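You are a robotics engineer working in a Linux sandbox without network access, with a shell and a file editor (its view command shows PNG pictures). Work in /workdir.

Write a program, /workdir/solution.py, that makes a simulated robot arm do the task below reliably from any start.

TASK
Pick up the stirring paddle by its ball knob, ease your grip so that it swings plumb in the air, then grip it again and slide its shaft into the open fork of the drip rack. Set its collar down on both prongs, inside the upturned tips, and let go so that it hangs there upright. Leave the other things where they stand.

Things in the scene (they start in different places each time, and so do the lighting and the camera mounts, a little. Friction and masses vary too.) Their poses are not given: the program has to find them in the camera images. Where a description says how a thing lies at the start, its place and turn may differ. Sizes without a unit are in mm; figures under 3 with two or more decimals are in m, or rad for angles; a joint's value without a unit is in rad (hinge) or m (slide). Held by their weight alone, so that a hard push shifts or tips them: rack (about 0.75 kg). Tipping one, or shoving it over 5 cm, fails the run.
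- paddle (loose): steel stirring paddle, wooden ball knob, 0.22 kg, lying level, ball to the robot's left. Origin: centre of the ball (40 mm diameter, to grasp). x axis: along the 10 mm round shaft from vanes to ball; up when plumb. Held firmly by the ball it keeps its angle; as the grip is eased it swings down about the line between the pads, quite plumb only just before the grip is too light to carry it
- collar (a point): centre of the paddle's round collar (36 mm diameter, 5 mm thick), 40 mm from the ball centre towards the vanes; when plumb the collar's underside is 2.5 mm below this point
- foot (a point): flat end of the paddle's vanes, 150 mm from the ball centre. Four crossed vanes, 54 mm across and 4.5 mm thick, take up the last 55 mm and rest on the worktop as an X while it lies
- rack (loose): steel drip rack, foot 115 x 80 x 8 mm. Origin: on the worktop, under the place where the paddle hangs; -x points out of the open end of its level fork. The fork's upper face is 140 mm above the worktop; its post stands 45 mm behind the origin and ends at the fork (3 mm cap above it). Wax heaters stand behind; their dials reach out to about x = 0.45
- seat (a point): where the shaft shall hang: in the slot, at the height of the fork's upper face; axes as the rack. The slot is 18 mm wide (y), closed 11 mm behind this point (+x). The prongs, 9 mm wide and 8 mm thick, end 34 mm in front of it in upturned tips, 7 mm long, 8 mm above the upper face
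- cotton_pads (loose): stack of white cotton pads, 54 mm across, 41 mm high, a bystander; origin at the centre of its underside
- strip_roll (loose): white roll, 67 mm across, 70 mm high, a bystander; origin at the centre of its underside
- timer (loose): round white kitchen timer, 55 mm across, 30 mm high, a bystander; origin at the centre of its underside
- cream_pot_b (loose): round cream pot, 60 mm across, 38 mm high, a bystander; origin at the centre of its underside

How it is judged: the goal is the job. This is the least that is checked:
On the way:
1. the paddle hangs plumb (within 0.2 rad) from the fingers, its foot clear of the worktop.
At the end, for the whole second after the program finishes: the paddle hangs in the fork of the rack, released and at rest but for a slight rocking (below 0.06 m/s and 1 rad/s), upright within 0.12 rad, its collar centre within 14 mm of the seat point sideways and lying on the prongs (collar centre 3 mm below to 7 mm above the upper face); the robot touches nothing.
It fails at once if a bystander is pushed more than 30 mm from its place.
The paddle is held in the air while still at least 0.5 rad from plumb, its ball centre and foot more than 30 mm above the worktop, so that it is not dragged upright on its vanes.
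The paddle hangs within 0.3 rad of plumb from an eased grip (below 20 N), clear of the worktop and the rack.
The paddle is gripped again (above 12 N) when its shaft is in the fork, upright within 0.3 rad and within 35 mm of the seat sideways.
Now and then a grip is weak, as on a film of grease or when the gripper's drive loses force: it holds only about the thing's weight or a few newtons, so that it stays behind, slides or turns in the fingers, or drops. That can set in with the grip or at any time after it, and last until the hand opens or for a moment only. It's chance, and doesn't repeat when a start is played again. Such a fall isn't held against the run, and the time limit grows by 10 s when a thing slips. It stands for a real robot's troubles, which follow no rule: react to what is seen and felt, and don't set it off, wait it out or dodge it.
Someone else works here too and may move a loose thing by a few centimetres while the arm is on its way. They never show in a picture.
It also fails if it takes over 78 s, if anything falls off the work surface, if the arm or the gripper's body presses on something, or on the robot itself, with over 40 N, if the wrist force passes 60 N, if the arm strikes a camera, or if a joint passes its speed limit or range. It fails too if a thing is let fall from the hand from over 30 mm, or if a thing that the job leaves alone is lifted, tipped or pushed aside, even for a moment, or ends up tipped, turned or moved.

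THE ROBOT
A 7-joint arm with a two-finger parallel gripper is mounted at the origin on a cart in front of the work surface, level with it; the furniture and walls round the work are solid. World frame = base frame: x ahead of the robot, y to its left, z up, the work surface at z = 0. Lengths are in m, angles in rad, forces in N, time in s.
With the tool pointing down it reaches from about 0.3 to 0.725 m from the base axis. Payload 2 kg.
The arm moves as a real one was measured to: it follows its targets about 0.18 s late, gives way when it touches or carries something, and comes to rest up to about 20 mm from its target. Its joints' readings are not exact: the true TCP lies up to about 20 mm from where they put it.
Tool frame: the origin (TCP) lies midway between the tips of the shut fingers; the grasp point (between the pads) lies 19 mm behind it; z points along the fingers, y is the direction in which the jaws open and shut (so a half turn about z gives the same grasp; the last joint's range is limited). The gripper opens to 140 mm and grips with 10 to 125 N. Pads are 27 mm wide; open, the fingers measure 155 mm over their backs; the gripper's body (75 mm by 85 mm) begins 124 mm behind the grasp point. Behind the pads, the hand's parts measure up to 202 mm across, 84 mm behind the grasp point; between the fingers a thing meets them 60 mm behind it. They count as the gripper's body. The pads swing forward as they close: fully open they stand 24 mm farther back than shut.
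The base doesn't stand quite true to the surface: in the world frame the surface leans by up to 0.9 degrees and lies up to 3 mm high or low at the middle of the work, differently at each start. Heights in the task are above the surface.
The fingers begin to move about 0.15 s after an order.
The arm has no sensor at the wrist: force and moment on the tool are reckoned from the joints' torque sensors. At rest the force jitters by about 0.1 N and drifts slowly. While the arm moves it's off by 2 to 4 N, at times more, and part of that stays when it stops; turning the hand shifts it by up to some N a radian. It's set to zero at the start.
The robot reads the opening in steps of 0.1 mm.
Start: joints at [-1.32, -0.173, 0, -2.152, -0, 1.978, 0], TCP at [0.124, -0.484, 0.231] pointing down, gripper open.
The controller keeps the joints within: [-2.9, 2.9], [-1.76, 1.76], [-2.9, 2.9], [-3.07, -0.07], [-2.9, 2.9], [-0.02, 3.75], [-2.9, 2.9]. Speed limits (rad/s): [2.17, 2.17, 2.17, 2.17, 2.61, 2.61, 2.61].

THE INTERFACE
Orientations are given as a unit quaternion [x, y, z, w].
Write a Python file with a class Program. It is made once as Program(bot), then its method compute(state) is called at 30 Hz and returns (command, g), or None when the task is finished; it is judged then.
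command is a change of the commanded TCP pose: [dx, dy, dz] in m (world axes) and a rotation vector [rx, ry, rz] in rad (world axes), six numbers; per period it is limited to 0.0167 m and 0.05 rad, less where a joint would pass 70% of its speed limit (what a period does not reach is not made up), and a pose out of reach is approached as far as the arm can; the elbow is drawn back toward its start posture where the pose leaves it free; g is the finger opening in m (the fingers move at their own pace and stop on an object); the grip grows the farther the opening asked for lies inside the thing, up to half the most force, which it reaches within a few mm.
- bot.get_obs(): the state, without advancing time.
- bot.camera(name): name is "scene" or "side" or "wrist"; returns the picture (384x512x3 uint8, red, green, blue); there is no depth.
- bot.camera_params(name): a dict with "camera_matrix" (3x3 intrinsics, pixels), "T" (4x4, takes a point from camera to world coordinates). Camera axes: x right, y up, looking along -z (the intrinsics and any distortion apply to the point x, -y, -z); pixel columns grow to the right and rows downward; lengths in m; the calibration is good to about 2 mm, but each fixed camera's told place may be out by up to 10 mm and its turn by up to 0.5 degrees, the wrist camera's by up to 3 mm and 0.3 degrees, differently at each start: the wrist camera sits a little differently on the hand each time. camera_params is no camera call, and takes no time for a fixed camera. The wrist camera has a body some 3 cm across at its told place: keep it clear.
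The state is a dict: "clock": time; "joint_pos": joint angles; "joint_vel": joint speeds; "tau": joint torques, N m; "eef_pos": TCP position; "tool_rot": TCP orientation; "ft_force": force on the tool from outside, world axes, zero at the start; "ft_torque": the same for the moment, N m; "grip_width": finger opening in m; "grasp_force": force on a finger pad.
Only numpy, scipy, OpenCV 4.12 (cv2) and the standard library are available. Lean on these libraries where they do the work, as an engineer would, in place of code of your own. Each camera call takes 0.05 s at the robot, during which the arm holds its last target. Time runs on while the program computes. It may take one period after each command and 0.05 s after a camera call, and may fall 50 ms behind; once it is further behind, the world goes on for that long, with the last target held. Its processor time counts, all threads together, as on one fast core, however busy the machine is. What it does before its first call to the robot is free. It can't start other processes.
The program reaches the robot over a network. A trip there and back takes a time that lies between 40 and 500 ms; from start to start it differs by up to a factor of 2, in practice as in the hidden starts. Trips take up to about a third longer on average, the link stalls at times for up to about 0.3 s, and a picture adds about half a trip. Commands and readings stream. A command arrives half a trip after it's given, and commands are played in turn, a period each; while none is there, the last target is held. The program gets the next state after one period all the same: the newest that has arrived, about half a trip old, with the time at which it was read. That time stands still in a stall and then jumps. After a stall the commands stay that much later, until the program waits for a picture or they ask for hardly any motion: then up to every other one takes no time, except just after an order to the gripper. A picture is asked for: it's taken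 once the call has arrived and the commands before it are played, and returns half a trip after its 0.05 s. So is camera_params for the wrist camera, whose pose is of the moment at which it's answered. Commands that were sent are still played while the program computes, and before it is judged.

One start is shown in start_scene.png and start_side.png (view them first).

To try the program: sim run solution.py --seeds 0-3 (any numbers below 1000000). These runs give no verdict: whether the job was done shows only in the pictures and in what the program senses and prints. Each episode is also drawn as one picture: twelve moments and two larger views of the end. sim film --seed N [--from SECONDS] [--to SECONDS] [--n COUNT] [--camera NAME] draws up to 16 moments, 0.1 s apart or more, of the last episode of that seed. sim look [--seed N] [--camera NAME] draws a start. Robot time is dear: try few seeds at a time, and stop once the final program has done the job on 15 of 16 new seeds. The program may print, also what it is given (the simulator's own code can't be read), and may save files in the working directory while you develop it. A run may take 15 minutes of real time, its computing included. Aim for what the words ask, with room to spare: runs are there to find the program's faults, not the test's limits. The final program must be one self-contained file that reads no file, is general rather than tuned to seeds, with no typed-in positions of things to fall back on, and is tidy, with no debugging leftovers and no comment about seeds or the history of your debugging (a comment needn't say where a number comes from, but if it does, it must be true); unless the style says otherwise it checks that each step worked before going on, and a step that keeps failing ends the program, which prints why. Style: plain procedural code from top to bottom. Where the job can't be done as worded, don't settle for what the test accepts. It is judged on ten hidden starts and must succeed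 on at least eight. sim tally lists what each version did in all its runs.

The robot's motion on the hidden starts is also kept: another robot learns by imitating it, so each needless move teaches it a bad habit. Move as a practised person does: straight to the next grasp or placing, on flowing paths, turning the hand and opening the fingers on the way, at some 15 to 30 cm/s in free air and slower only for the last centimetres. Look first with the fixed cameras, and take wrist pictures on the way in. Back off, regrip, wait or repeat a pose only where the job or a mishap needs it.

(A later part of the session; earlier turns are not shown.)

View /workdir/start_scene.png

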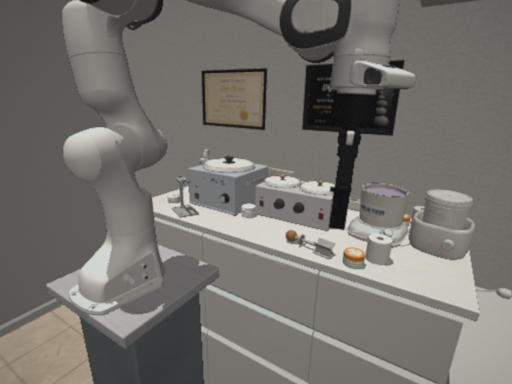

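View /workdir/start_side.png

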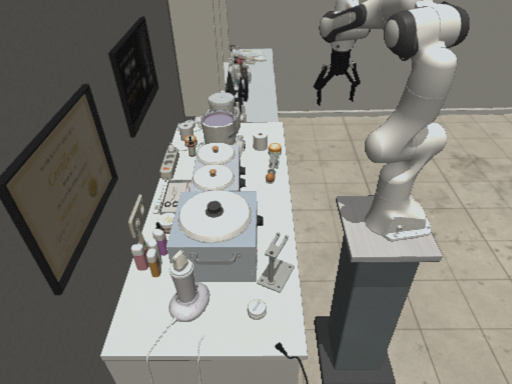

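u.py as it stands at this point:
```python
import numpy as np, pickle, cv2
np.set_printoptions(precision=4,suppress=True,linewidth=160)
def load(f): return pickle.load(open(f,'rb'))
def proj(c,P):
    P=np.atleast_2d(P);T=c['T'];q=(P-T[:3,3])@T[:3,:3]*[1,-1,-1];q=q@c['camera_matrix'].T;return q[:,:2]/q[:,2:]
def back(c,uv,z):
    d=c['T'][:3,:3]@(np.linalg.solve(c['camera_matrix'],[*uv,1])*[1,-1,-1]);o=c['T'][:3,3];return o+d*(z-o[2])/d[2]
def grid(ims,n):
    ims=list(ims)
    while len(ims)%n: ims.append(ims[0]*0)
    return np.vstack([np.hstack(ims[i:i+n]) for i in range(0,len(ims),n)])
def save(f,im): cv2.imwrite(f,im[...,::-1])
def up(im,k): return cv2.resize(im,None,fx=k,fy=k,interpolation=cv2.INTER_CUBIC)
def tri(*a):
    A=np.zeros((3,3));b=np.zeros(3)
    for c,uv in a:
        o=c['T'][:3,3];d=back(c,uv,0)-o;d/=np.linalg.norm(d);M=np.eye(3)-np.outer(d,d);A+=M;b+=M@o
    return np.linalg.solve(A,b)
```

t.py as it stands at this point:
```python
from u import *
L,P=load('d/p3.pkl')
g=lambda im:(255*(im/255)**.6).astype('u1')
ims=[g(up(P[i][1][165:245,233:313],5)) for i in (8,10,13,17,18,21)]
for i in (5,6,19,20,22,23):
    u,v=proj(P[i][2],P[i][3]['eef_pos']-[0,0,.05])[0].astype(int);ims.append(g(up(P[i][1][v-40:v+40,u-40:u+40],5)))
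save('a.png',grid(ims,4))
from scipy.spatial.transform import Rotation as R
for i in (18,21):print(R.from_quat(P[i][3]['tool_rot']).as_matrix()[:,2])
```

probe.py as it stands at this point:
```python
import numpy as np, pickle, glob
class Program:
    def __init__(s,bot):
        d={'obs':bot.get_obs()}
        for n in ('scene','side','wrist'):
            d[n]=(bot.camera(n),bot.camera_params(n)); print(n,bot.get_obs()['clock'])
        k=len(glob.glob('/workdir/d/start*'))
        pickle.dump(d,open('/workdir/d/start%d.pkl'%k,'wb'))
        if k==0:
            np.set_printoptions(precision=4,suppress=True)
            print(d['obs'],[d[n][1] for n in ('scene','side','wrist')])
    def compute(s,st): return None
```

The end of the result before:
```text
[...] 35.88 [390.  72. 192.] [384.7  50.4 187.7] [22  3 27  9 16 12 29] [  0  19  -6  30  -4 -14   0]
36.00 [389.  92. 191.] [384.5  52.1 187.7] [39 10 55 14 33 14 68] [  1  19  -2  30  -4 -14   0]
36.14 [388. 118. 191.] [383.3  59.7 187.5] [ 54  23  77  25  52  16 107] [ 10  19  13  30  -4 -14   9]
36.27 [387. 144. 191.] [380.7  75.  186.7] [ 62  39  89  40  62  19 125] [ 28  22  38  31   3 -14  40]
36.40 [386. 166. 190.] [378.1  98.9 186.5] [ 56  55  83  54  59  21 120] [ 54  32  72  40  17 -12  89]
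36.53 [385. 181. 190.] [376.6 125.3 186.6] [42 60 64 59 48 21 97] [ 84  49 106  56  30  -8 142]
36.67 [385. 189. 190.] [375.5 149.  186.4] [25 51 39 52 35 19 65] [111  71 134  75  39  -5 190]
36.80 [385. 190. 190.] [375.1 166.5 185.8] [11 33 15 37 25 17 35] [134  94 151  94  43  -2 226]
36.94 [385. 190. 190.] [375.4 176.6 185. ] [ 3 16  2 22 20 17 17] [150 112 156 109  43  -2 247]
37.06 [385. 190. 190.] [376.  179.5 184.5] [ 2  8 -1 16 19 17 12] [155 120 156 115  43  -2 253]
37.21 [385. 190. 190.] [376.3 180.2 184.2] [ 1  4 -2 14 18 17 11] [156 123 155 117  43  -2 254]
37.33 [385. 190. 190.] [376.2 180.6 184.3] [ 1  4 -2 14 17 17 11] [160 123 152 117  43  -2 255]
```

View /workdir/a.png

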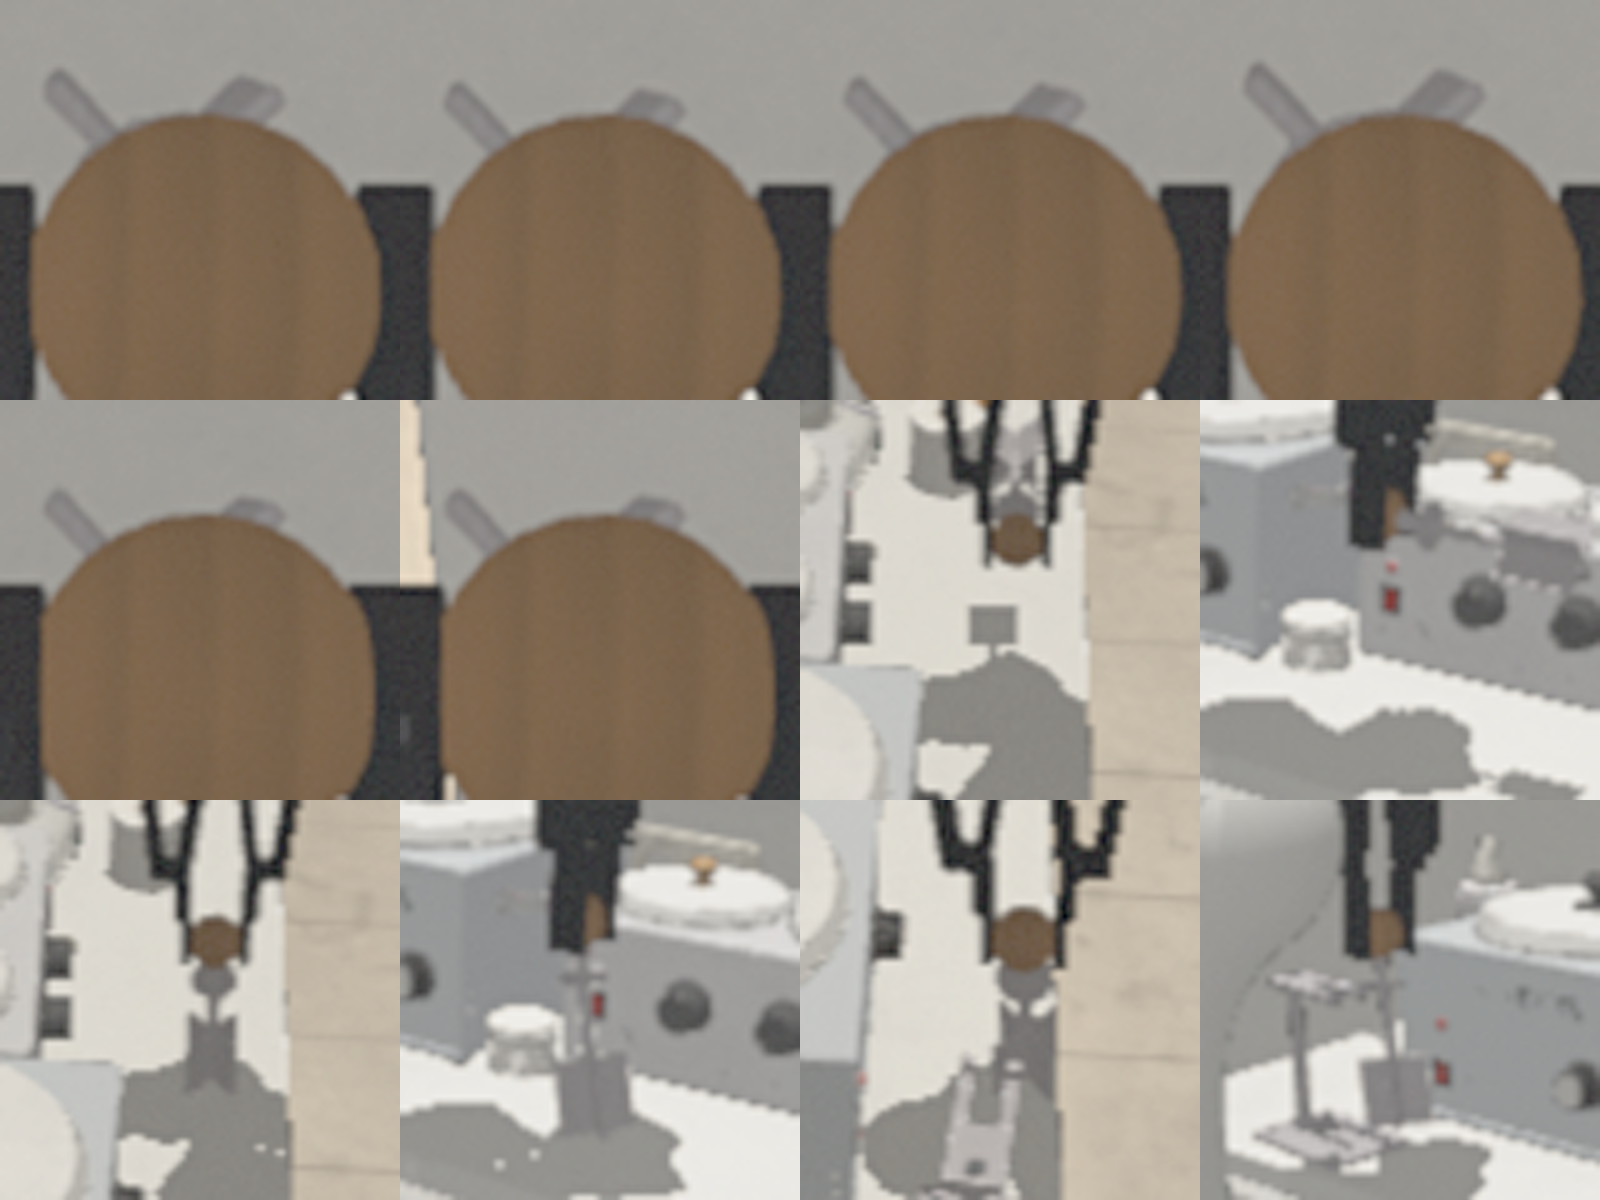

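```bash
cd /workdir; cat > vis.py <<'E'
"""Pick up the stirring paddle, let it swing plumb in an eased grip and hang it in the drip rack."""
from types import SimpleNamespace

import cv2
import numpy as np
from scipy.interpolate import BPoly
from scipy.optimize import least_squares, minimize
from scipy.spatial.transform import Rotation

X, Y, Z = np.eye(3)
DT = 1 / 30

BALL_RADIUS = 0.020
PADDLE_LENGTH = 0.150       # ball centre to foot
COLLAR_UNDERSIDE = 0.0425   # below the ball centre
FORK_HEIGHT = 0.140
DIALS_X = 0.45
WORK_AREA = np.array([[0.28, -0.60], [0.58, 0.52]])   # where things are searched for


def unit(v):
    return v / np.linalg.norm(v, axis=-1, keepdims=True)


def turn(rotvec):
    return Rotation.from_rotvec(rotvec).as_matrix()


def rotvec(matrix):
    return Rotation.from_matrix(matrix).as_rotvec()


# ---------------------------------------------------------------- edge models

def prism(outline, low, high, rounded=False):
    """Edge samples of an anticlockwise outline (mm) drawn out along z.

    A row holds a point, the edge's direction, the normals of the two faces that meet there,
    and a flag for edges that show only on the silhouette.
    """
    corners = np.c_[outline, np.zeros(len(outline))]
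    sides = np.roll(corners, -1, axis=0) - corners
    normals = unit(np.cross(sides, Z))
    rows = []
    for i, (corner, side) in enumerate(zip(corners, sides)):
        for start, span, other, smooth in ((corner + low * Z, side, -Z, False),
                                           (corner + high * Z, side, Z, False),
                                           (corner + low * Z, (high - low) * Z, normals[i - 1], rounded)):
            count = max(1, round(np.linalg.norm(span) / 3))
            for k in range(count):
                point = start + span * (k + 0.5) / count
                rows.append([*point / 1000, *unit(span), *normals[i], *other, smooth])
    return np.array(rows)


def circle(radius, x=0, y=0, count=16):
    angles = np.linspace(0, 2 * np.pi, count, endpoint=False)
    return np.c_[x + radius * np.cos(angles), y + radius * np.sin(angles)]


def vane_cross():
    vane = np.array([[2.25, -2.25, 0], [27, -2.25, 0], [27, 2.25, 0]])
    return np.vstack([vane @ turn(Z * np.pi * (k / 2 + 0.25)).T for k in range(4)])[:, :2]


# The paddle model has its origin in the ball and its z axis along the shaft, towards the ball.
PADDLE = np.vstack([prism(circle(5), -95, -26, True),
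                    prism(circle(18, count=24), -42.5, -37.5, True),
                    prism(vane_cross(), -150, -95)])

# The rack model has its origin at the seat.
RACK = np.vstack([prism([(55, -18), (55, 18), (-27, 18), (-27, 9), (11, 9), (11, -9), (-27, -9), (-27, -18)], -8, 0),
                  prism([(-27, 9), (-27, 18), (-34, 18), (-34, 9)], -8, 8),
                  prism([(-27, -18), (-27, -9), (-34, -9), (-34, -18)], -8, 8),
                  prism(circle(6, 45), 0, 3, True),
                  prism([(65, -40), (65, 40), (-50, 40), (-50, -40)], -140, -132)])
RACK_WITH_POST = np.vstack([RACK, prism(circle(6, 45), -128, -20, True)])


# ---------------------------------------------------------------- vision

def make_view(image, intrinsics, pose):
    """A picture with its camera geometry and masks of the wooden and the black things in it."""
    hsv = cv2.cvtColor(image, cv2.COLOR_RGB2HSV)
    wood = cv2.inRange(hsv, (3, 105, 30), (19, 255, 255))
    return SimpleNamespace(image=image, origin=pose[:3, 3], focal=intrinsics[0, 0],
                           matrix=intrinsics @ np.diag([1, -1, -1]) @ pose[:3, :3].T,
                           wood=cv2.morphologyEx(wood, cv2.MORPH_OPEN, np.ones((3, 3))),
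                           black=cv2.inRange(hsv[..., 2], 0, 32) & ~wood)


def project(view, points):
    pixels = (points - view.origin) @ view.matrix.T
    return pixels[..., :2] / pixels[..., 2:]


def rays(view, pixels):
    return unit(np.insert(np.asarray(pixels, float), 2, 1, axis=-1) @ np.linalg.inv(view.matrix).T)


def sample(image, pixels):
    return cv2.remap(image, pixels.astype(np.float32), None, cv2.INTER_LINEAR)


def edge_field(view, blur):
    """Edge directions as doubled angles, so that contrast may have either sign, and a channel
    that is zero where the ball or the fingers cover the view."""
    shade = np.log(cv2.GaussianBlur(view.image.astype(np.float32), (0, 0), 0.6) + 20)
    gx, gy = cv2.Scharr(shade, -1, 1, 0, scale=1 / 32), cv2.Scharr(shade, -1, 0, 1, scale=1 / 32)
    xx, yy, xy = (cv2.transform(product, np.full((1, 3), 1 / 3)) for product in (gx * gx, gy * gy, gx * gy))
    strength = np.sqrt(xx + yy) + 1e-6
    clear = (cv2.dilate(view.wood | view.black, np.ones((5, 5))) == 0).astype(np.float32)
    weight = clear / (strength * (strength + 0.03))
    return cv2.GaussianBlur(cv2.merge([(xx - yy) * weight, 2 * xy * weight, clear]), (0, 0), blur)


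def edge_score(view, field, model, rot, places, stride=1):
    """How well the model's visible edges match the picture, for one turn and each of the places."""
    places = np.atleast_2d(places)
    centre = places.mean(axis=0)
    sight = (view.origin - centre) @ rot - model[:, :3]
    first, second = (sight * model[:, 6:9]).sum(1) > 0, (sight * model[:, 9:12]).sum(1) > 0
    edges = model[np.where(model[:, 12] > 0, first ^ second, first | second)][::stride]
    points = edges[:, :3] @ rot.T
    along = project(view, centre + points + edges[:, 3:6] @ rot.T * 1e-3) - project(view, centre + points)
    angle, length = 2 * np.arctan2(along[:, 1], along[:, 0]), np.linalg.norm(along, axis=1)
    wanted = -np.c_[np.cos(angle), np.sin(angle), np.full(len(angle), 0.06)] * (length / length.sum())[:, None]
    pixels = np.float32((places - view.origin) @ view.matrix.T)[:, None] + np.float32(points @ view.matrix.T)
    seen = cv2.remap(field, pixels[..., 0] / pixels[..., 2], pixels[..., 1] / pixels[..., 2], cv2.INTER_LINEAR)
    return np.einsum("pec,ec->p", seen, np.float32(wanted))


def climb(score, start, steps):
    """The nearest maximum of a score, and its value."""
    simplex = np.vstack([np.zeros(len(start)), np.eye(len(start))])
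    best = minimize(lambda u: -score(start + u * steps), simplex[0], method="Nelder-Mead",
                    options=dict(initial_simplex=simplex, xatol=0.08, fatol=1e-3, maxfev=150))
    return start + best.x * steps, -best.fun


def wooden_blobs(view):
    """Centres and radii in pixels of the roundish wood-coloured patches."""
    blobs = []
    for contour in cv2.findContours(view.wood, cv2.RETR_EXTERNAL, cv2.CHAIN_APPROX_NONE)[0]:
        centre, radius = cv2.minEnclosingCircle(contour)
        x, y, w, h = cv2.boundingRect(contour)
        if cv2.countNonZero(view.wood[y:y + h, x:x + w]) > 0.45 * np.pi * (radius + 0.5) ** 2:
            blobs.append((np.array(centre), radius + 0.5))
    return blobs


def ball_from_afar(views):
    """The ball's centre from the two fixed cameras, or None."""
    sightings = []
    for view in views:
        sightings.append([(view.origin, rays(view, centre), view.focal * BALL_RADIUS / radius)
                          for centre, radius in wooden_blobs(view)])
    found = []
    for origin_a, ray_a, range_a in sightings[0]:
        for origin_b, ray_b, range_b in sightings[1]:
            ranges = np.linalg.lstsq(np.c_[ray_a, -ray_b], origin_b - origin_a, rcond=None)[0]
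            a, b = origin_a + ranges[0] * ray_a, origin_b + ranges[1] * ray_b
            gap, misfit = np.linalg.norm(a - b), np.abs(ranges / [range_a, range_b] - 1).max()
            if gap < 0.035 and misfit < 0.25:
                found.append((10 * gap + misfit, (a + b) / 2))
    # Hidden from one camera, it can still be told by its size where it lies on the worktop.
    for origin, ray, apparent in sightings[0] + sightings[1]:
        distance = (BALL_RADIUS - origin[2]) / ray[2]
        if abs(distance / apparent - 1) < 0.18:
            found.append((1 + abs(distance / apparent - 1), origin + distance * ray))
    for _, ball in sorted(found, key=lambda item: item[0]):
        if np.all((ball[:2] > WORK_AREA[0]) & (ball[:2] < WORK_AREA[1])) and -0.01 < ball[2] < 0.23:
            return ball
    return None


def ball_from_wrist(view, expected, reach):
    """The ball's centre from its outline in a wrist picture, or None if it is not within reach."""
    spokes = circle(1, count=120)
    offsets = np.arange(-4, 4.01, 0.25)
    image = cv2.GaussianBlur(view.image.astype(np.float32), (0, 0), 0.6)
    for centre, radius in wooden_blobs(view):
        ray = rays(view, centre)
        rough = ray * view.focal * BALL_RADIUS / radius
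        if np.linalg.norm(view.origin + rough - expected) > reach + 0.03:
            continue
        profiles = sample(image, centre + spokes[:, None] * (radius + offsets)[:, None])
        contrast = np.linalg.norm(np.gradient(profiles, axis=1), axis=2) ** 3 + 1e-9
        rim = centre + spokes * (radius + contrast @ offsets / contrast.sum(1))[:, None]
        free = sample(view.black | view.wood, (rim + 3 * spokes)[None])[0] == 0
        if free.sum() < 25:
            continue
        cone = rays(view, rim[free])
        fit = least_squares(lambda p: np.linalg.norm(np.cross(cone, p), axis=1) - BALL_RADIUS, rough,
                            loss="cauchy", f_scale=3e-4)
        if np.median(np.abs(fit.fun)) < 5e-4 and np.linalg.norm(view.origin + fit.x - expected) < reach:
            return view.origin + fit.x
    return None


def lying(heading, slope=0.0):
    """The turn of a paddle that rests on two vanes, its ball pointing along the heading."""
    return turn(Z * heading) @ turn(Y * (np.pi / 2 - slope))


def paddle_heading(views, balls, slope):
    """Which way a lying paddle points, given where each view has its ball."""
    fields = [edge_field(view, 0.9) for view in views]

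    def score(heading):
        rot = lying(heading[0], slope)
        return sum(edge_score(view, field, PADDLE, rot, ball)[0] for view, field, ball in zip(views, fields, balls))

    heading, quality = climb(score, max(np.arange(-np.pi, np.pi, 0.04)[:, None], key=score), 0.015)
    return heading[0], quality


def paddle_in_hand(view, ball, rot, pad_line, swings):
    """The turn of the held paddle after it has swung from rot about the line between the pads."""
    def swung(angles):
        result = turn(pad_line * angles[0]) @ rot
        return turn(np.cross(pad_line, result[:, 2]) * angles[1]) @ result

    def score(angles):
        return edge_score(view, field, PADDLE, swung(angles), ball)[0]

    field = edge_field(view, 1.0)
    start = max((np.array([swing, side]) for swing in swings for side in (-0.04, -0.02, 0, 0.02, 0.04)), key=score)
    angles, quality = climb(score, start, 0.012)
    return swung(angles), quality


def find_rack(view, model, low, high, height, yaws, step, free_height):
    """Seat, yaw and match quality of the rack, searched for between two corners."""
    grid = np.mgrid[low[0]:high[0]:step, low[1]:high[1]:step].reshape(2, -1).T
    grid = np.c_[grid, np.full(len(grid), height)]
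    coarse = edge_field(view, 0.6 * step * view.focal / np.linalg.norm(grid.mean(0) - view.origin))
    fine = edge_field(view, 0.6)
    candidates = []
    for yaw in yaws:
        scores = edge_score(view, coarse, model, turn(Z * yaw), grid, stride=4)
        candidates.append((scores.max(), np.r_[grid[scores.argmax()], yaw]))
    steps = np.array([0.002, 0.002, 0.005 * free_height, 0.03])

    def refine(pose, field):
        return climb(lambda p: edge_score(view, field, model, turn(Z * p[3]), p[:3])[0], pose, steps)

    pose = max(candidates, key=lambda item: item[0])[1]
    pose, quality = refine(refine(pose, coarse)[0], fine)
    return pose[:3], pose[3], quality
E
cat >> u.py <<'E'
def overlay(V,view,model,rot,place,k=4,half=50,centre=None):
    s=(view.origin-place)@rot-model[:,:3];a,b=(s*model[:,6:9]).sum(1)>0,(s*model[:,9:12]).sum(1)>0
    uv=V.project(view,model[np.where(model[:,12]>0,a^b,a|b),:3]@rot.T+place)
    c=((uv.min(0)+uv.max(0))/2 if centre is None else np.array(centre)).astype(int)-half
    im=cv2.warpAffine(view.image,np.float32([[1,0,-c[0]],[0,1,-c[1]]]),(2*half,2*half));im=(255*(up(im,k)/255)**.7).astype('u1')
    for p in ((uv-c+.5)*k-.5).round().astype(int): cv2.circle(im,tuple(map(int,p)),1,(255,0,0),-1)
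    return im
E
cat > t.py <<'E'
from u import *
import vis as V,time
from vis import *
cv2.setNumThreads(0)
mv=lambda im,c:make_view(im,c['camera_matrix'],c['T'])
o=[]
for i in range(12):
    d=load('d/start%d.pkl'%i);vs=[mv(*d[n]) for n in('scene','side')]
    t=time.process_time();b=ball_from_afar(vs)
    bs=[]
    for v in vs:
        c=min(wooden_blobs(v),key=lambda q:np.linalg.norm(q[0]-project(v,b)))[0];bs.append(v.origin+rays(v,c)*np.linalg.norm(b-v.origin))
    h,q=paddle_heading(vs,bs,0);t1=time.process_time()
    s,y,rq=find_rack(vs[1],RACK_WITH_POST,[.3,0],[.56,.52],.14,np.pi/2+np.arange(-.8,.81,.1),.004,False)
    print(i,b,round(h,3),round(q,3),s,round(y,3),round(rq,3),round(t1-t,2),round(time.process_time()-t1,2))
    o+=[overlay(V,vs[0],PADDLE,lying(h),bs[0],4,40),overlay(V,vs[1],RACK_WITH_POST,turn(Z*y),s,4,40)]
save('a.png',grid(o,6))
o=[]
for f,ids in (('p2',(0,4,8)),('p3',(0,1,2))):
    L,P=load(f'd/{f}.pkl')
    for i in ids:
        v=mv(*P[i][1:3]);b=ball_from_wrist(v,np.r_[P[i][3]['eef_pos'][:2],.02],.08);h,q=paddle_heading([v],[b],0);print(b,h,q);o.append(overlay(V,v,PADDLE,lying(h),b,2,100))
    i=12 if f=='p2' else 21;v=mv(*P[i][1:3]);c=P[i][3]['eef_pos'][:2]+[0,.08];t=time.process_time()
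    for z in (.125,.14,.155):
        s,y,q=find_rack(v,RACK,c-.05,c+.05,z,np.arange(1,1.9,.07),.003,True);print('rack',s,y,q,time.process_time()-t)
    o.append(overlay(V,v,RACK,turn(Z*y),s,2,100))
for i in (4,7,8,10,13,17,18,21):
    v=mv(*P[i][1:3]);ob=P[i][3];r=Rotation.from_quat(ob['tool_rot']).as_matrix();b=ball_from_wrist(v,ob['eef_pos'],.04);t=time.process_time()
    rot,q=paddle_in_hand(v,b,lying(np.arctan2(-r[1,0],-r[0,0])),r[:,1],np.arange(-1.8,.1,.025));print(r.T@(b-ob['eef_pos']),rot[:,2],q,time.process_time()-t);o.append(overlay(V,v,PADDLE,rot,b,4,50))
save('b.png',grid(o,4))
E
python3 t.py
```

View /workdir/a.png

View /workdir/b.png

```text
0 [ 0.4546 -0.1759  0.02  ] 1.451 0.213 [0.3886 0.1933 0.14  ] 1.274 0.362 0.07 0.36
1 [ 0.4334 -0.1743  0.0213] 1.586 0.377 [0.4013 0.2785 0.14  ] 1.232 0.436 0.06 0.33
2 [ 0.4653 -0.2029  0.0099] 1.57 0.269 [0.4374 0.2809 0.14  ] 1.354 0.334 0.06 0.36
3 [ 0.4065 -0.1829  0.0204] 1.594 0.437 [0.3878 0.2731 0.14  ] 1.443 0.412 0.05 0.32
4 [ 0.4033 -0.2484  0.0267] 1.439 0.278 [0.4176 0.2196 0.14  ] 1.644 0.366 0.06 0.32
5 [ 0.3941 -0.2192  0.0169] 1.792 0.436 [0.4222 0.2907 0.14  ] 1.267 0.372 0.06 0.32
6 [ 0.382  -0.2742  0.0298] 1.445 0.357 [0.4472 0.2811 0.14  ] 1.271 0.367 0.05 0.32
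7 [ 0.4631 -0.2096  0.02  ] 1.951 0.272 [0.452  0.3204 0.14  ] 1.52 0.423 0.06 0.33
8 [ 0.3944 -0.1366  0.0327] 1.826 0.358 [0.4019 0.244  0.14  ] 1.29 0.315 0.06 0.35
9 [ 0.4612 -0.2571  0.02  ] 1.737 0.332 [0.4481 0.2872 0.14  ] 1.6 0.335 0.06 0.35
10 [ 0.4437 -0.1024  0.02  ] 1.908 0.188 [0.4137 0.2898 0.14  ] 1.271 0.344 0.06 0.34
11 [ 0.4199 -0.2889  0.0126] 1.353 0.217 [0.4342 0.1458 0.14  ] 1.393 0.231 0.06 0.37
[ 0.4646 -0.2064  0.0279] 1.4555948464102109 0.19634442031383514
[ 0.4654 -0.2037  0.0252] 1.446219846410211 0.10027303546667099
[ 0.4451 -0.1203  0.025 ] 1.449032346410211 0.18722526729106903
rack [0.4039 0.1762 0.1468] 1.2727411850497277 0.42866623401641846 0.0523475100000006
rack [0.4039 0.1761 0.1468] 1.2724204741297875 0.42821013927459717 0.10316501900000041
rack [0.4039 0.1762 0.1469] 1.2729570078478103 0.4285600781440735 0.15017615500000048
[ 0.4155 -0.1961  0.019 ] 1.582157346410211 0.2536042332649231
[ 0.4157 -0.1937  0.0201] 1.5802823464102111 0.10612517595291138
[ 0.4159 -0.1924  0.0206] 1.584032346410211 0.0843067318201065
rack [0.3985 0.2711 0.1428] 1.4344017051943123 0.34441736340522766 0.05876999599999966
rack [0.3984 0.2712 0.1437] 1.4371080068118733 0.34615546464920044 0.10809867399999984
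rack [0.3994 0.2712 0.1436] 1.4324002092710217 0.3431294858455658 0.16335718599999982
[-0.0033  0.0006 -0.0188] [-0.0085  0.9997 -0.0235] 0.08376366645097733 0.07296710600000011
[-0.0038  0.0004 -0.0179] [-0.0029  0.8344  0.5511] 0.15819698572158813 0.0761138990000001
[-0.0045  0.0005 -0.0175] [-0.0044  0.1551  0.9879] 0.04221935570240021 0.073200076
[-0.0043  0.0004 -0.0171] [-0.0025  0.1715  0.9852] 0.03102201409637928 0.07355648700000028
[-0.0044  0.0005 -0.0172] [-0.004   0.162   0.9868] 0.0346684604883194 0.07366552700000017
[-0.0045  0.0005 -0.0176] [-0.0055  0.1457  0.9893] 0.04787091910839081 0.07371243700000019
[-0.0043  0.0004 -0.0167] [-0.005   0.1796  0.9837] 0.027159444987773895 0.07498193700000044
[-0.0043  0.0004 -0.0166] [0.0446 0.1957 0.9796] 0.030410893261432648 0.07618725900000012
```

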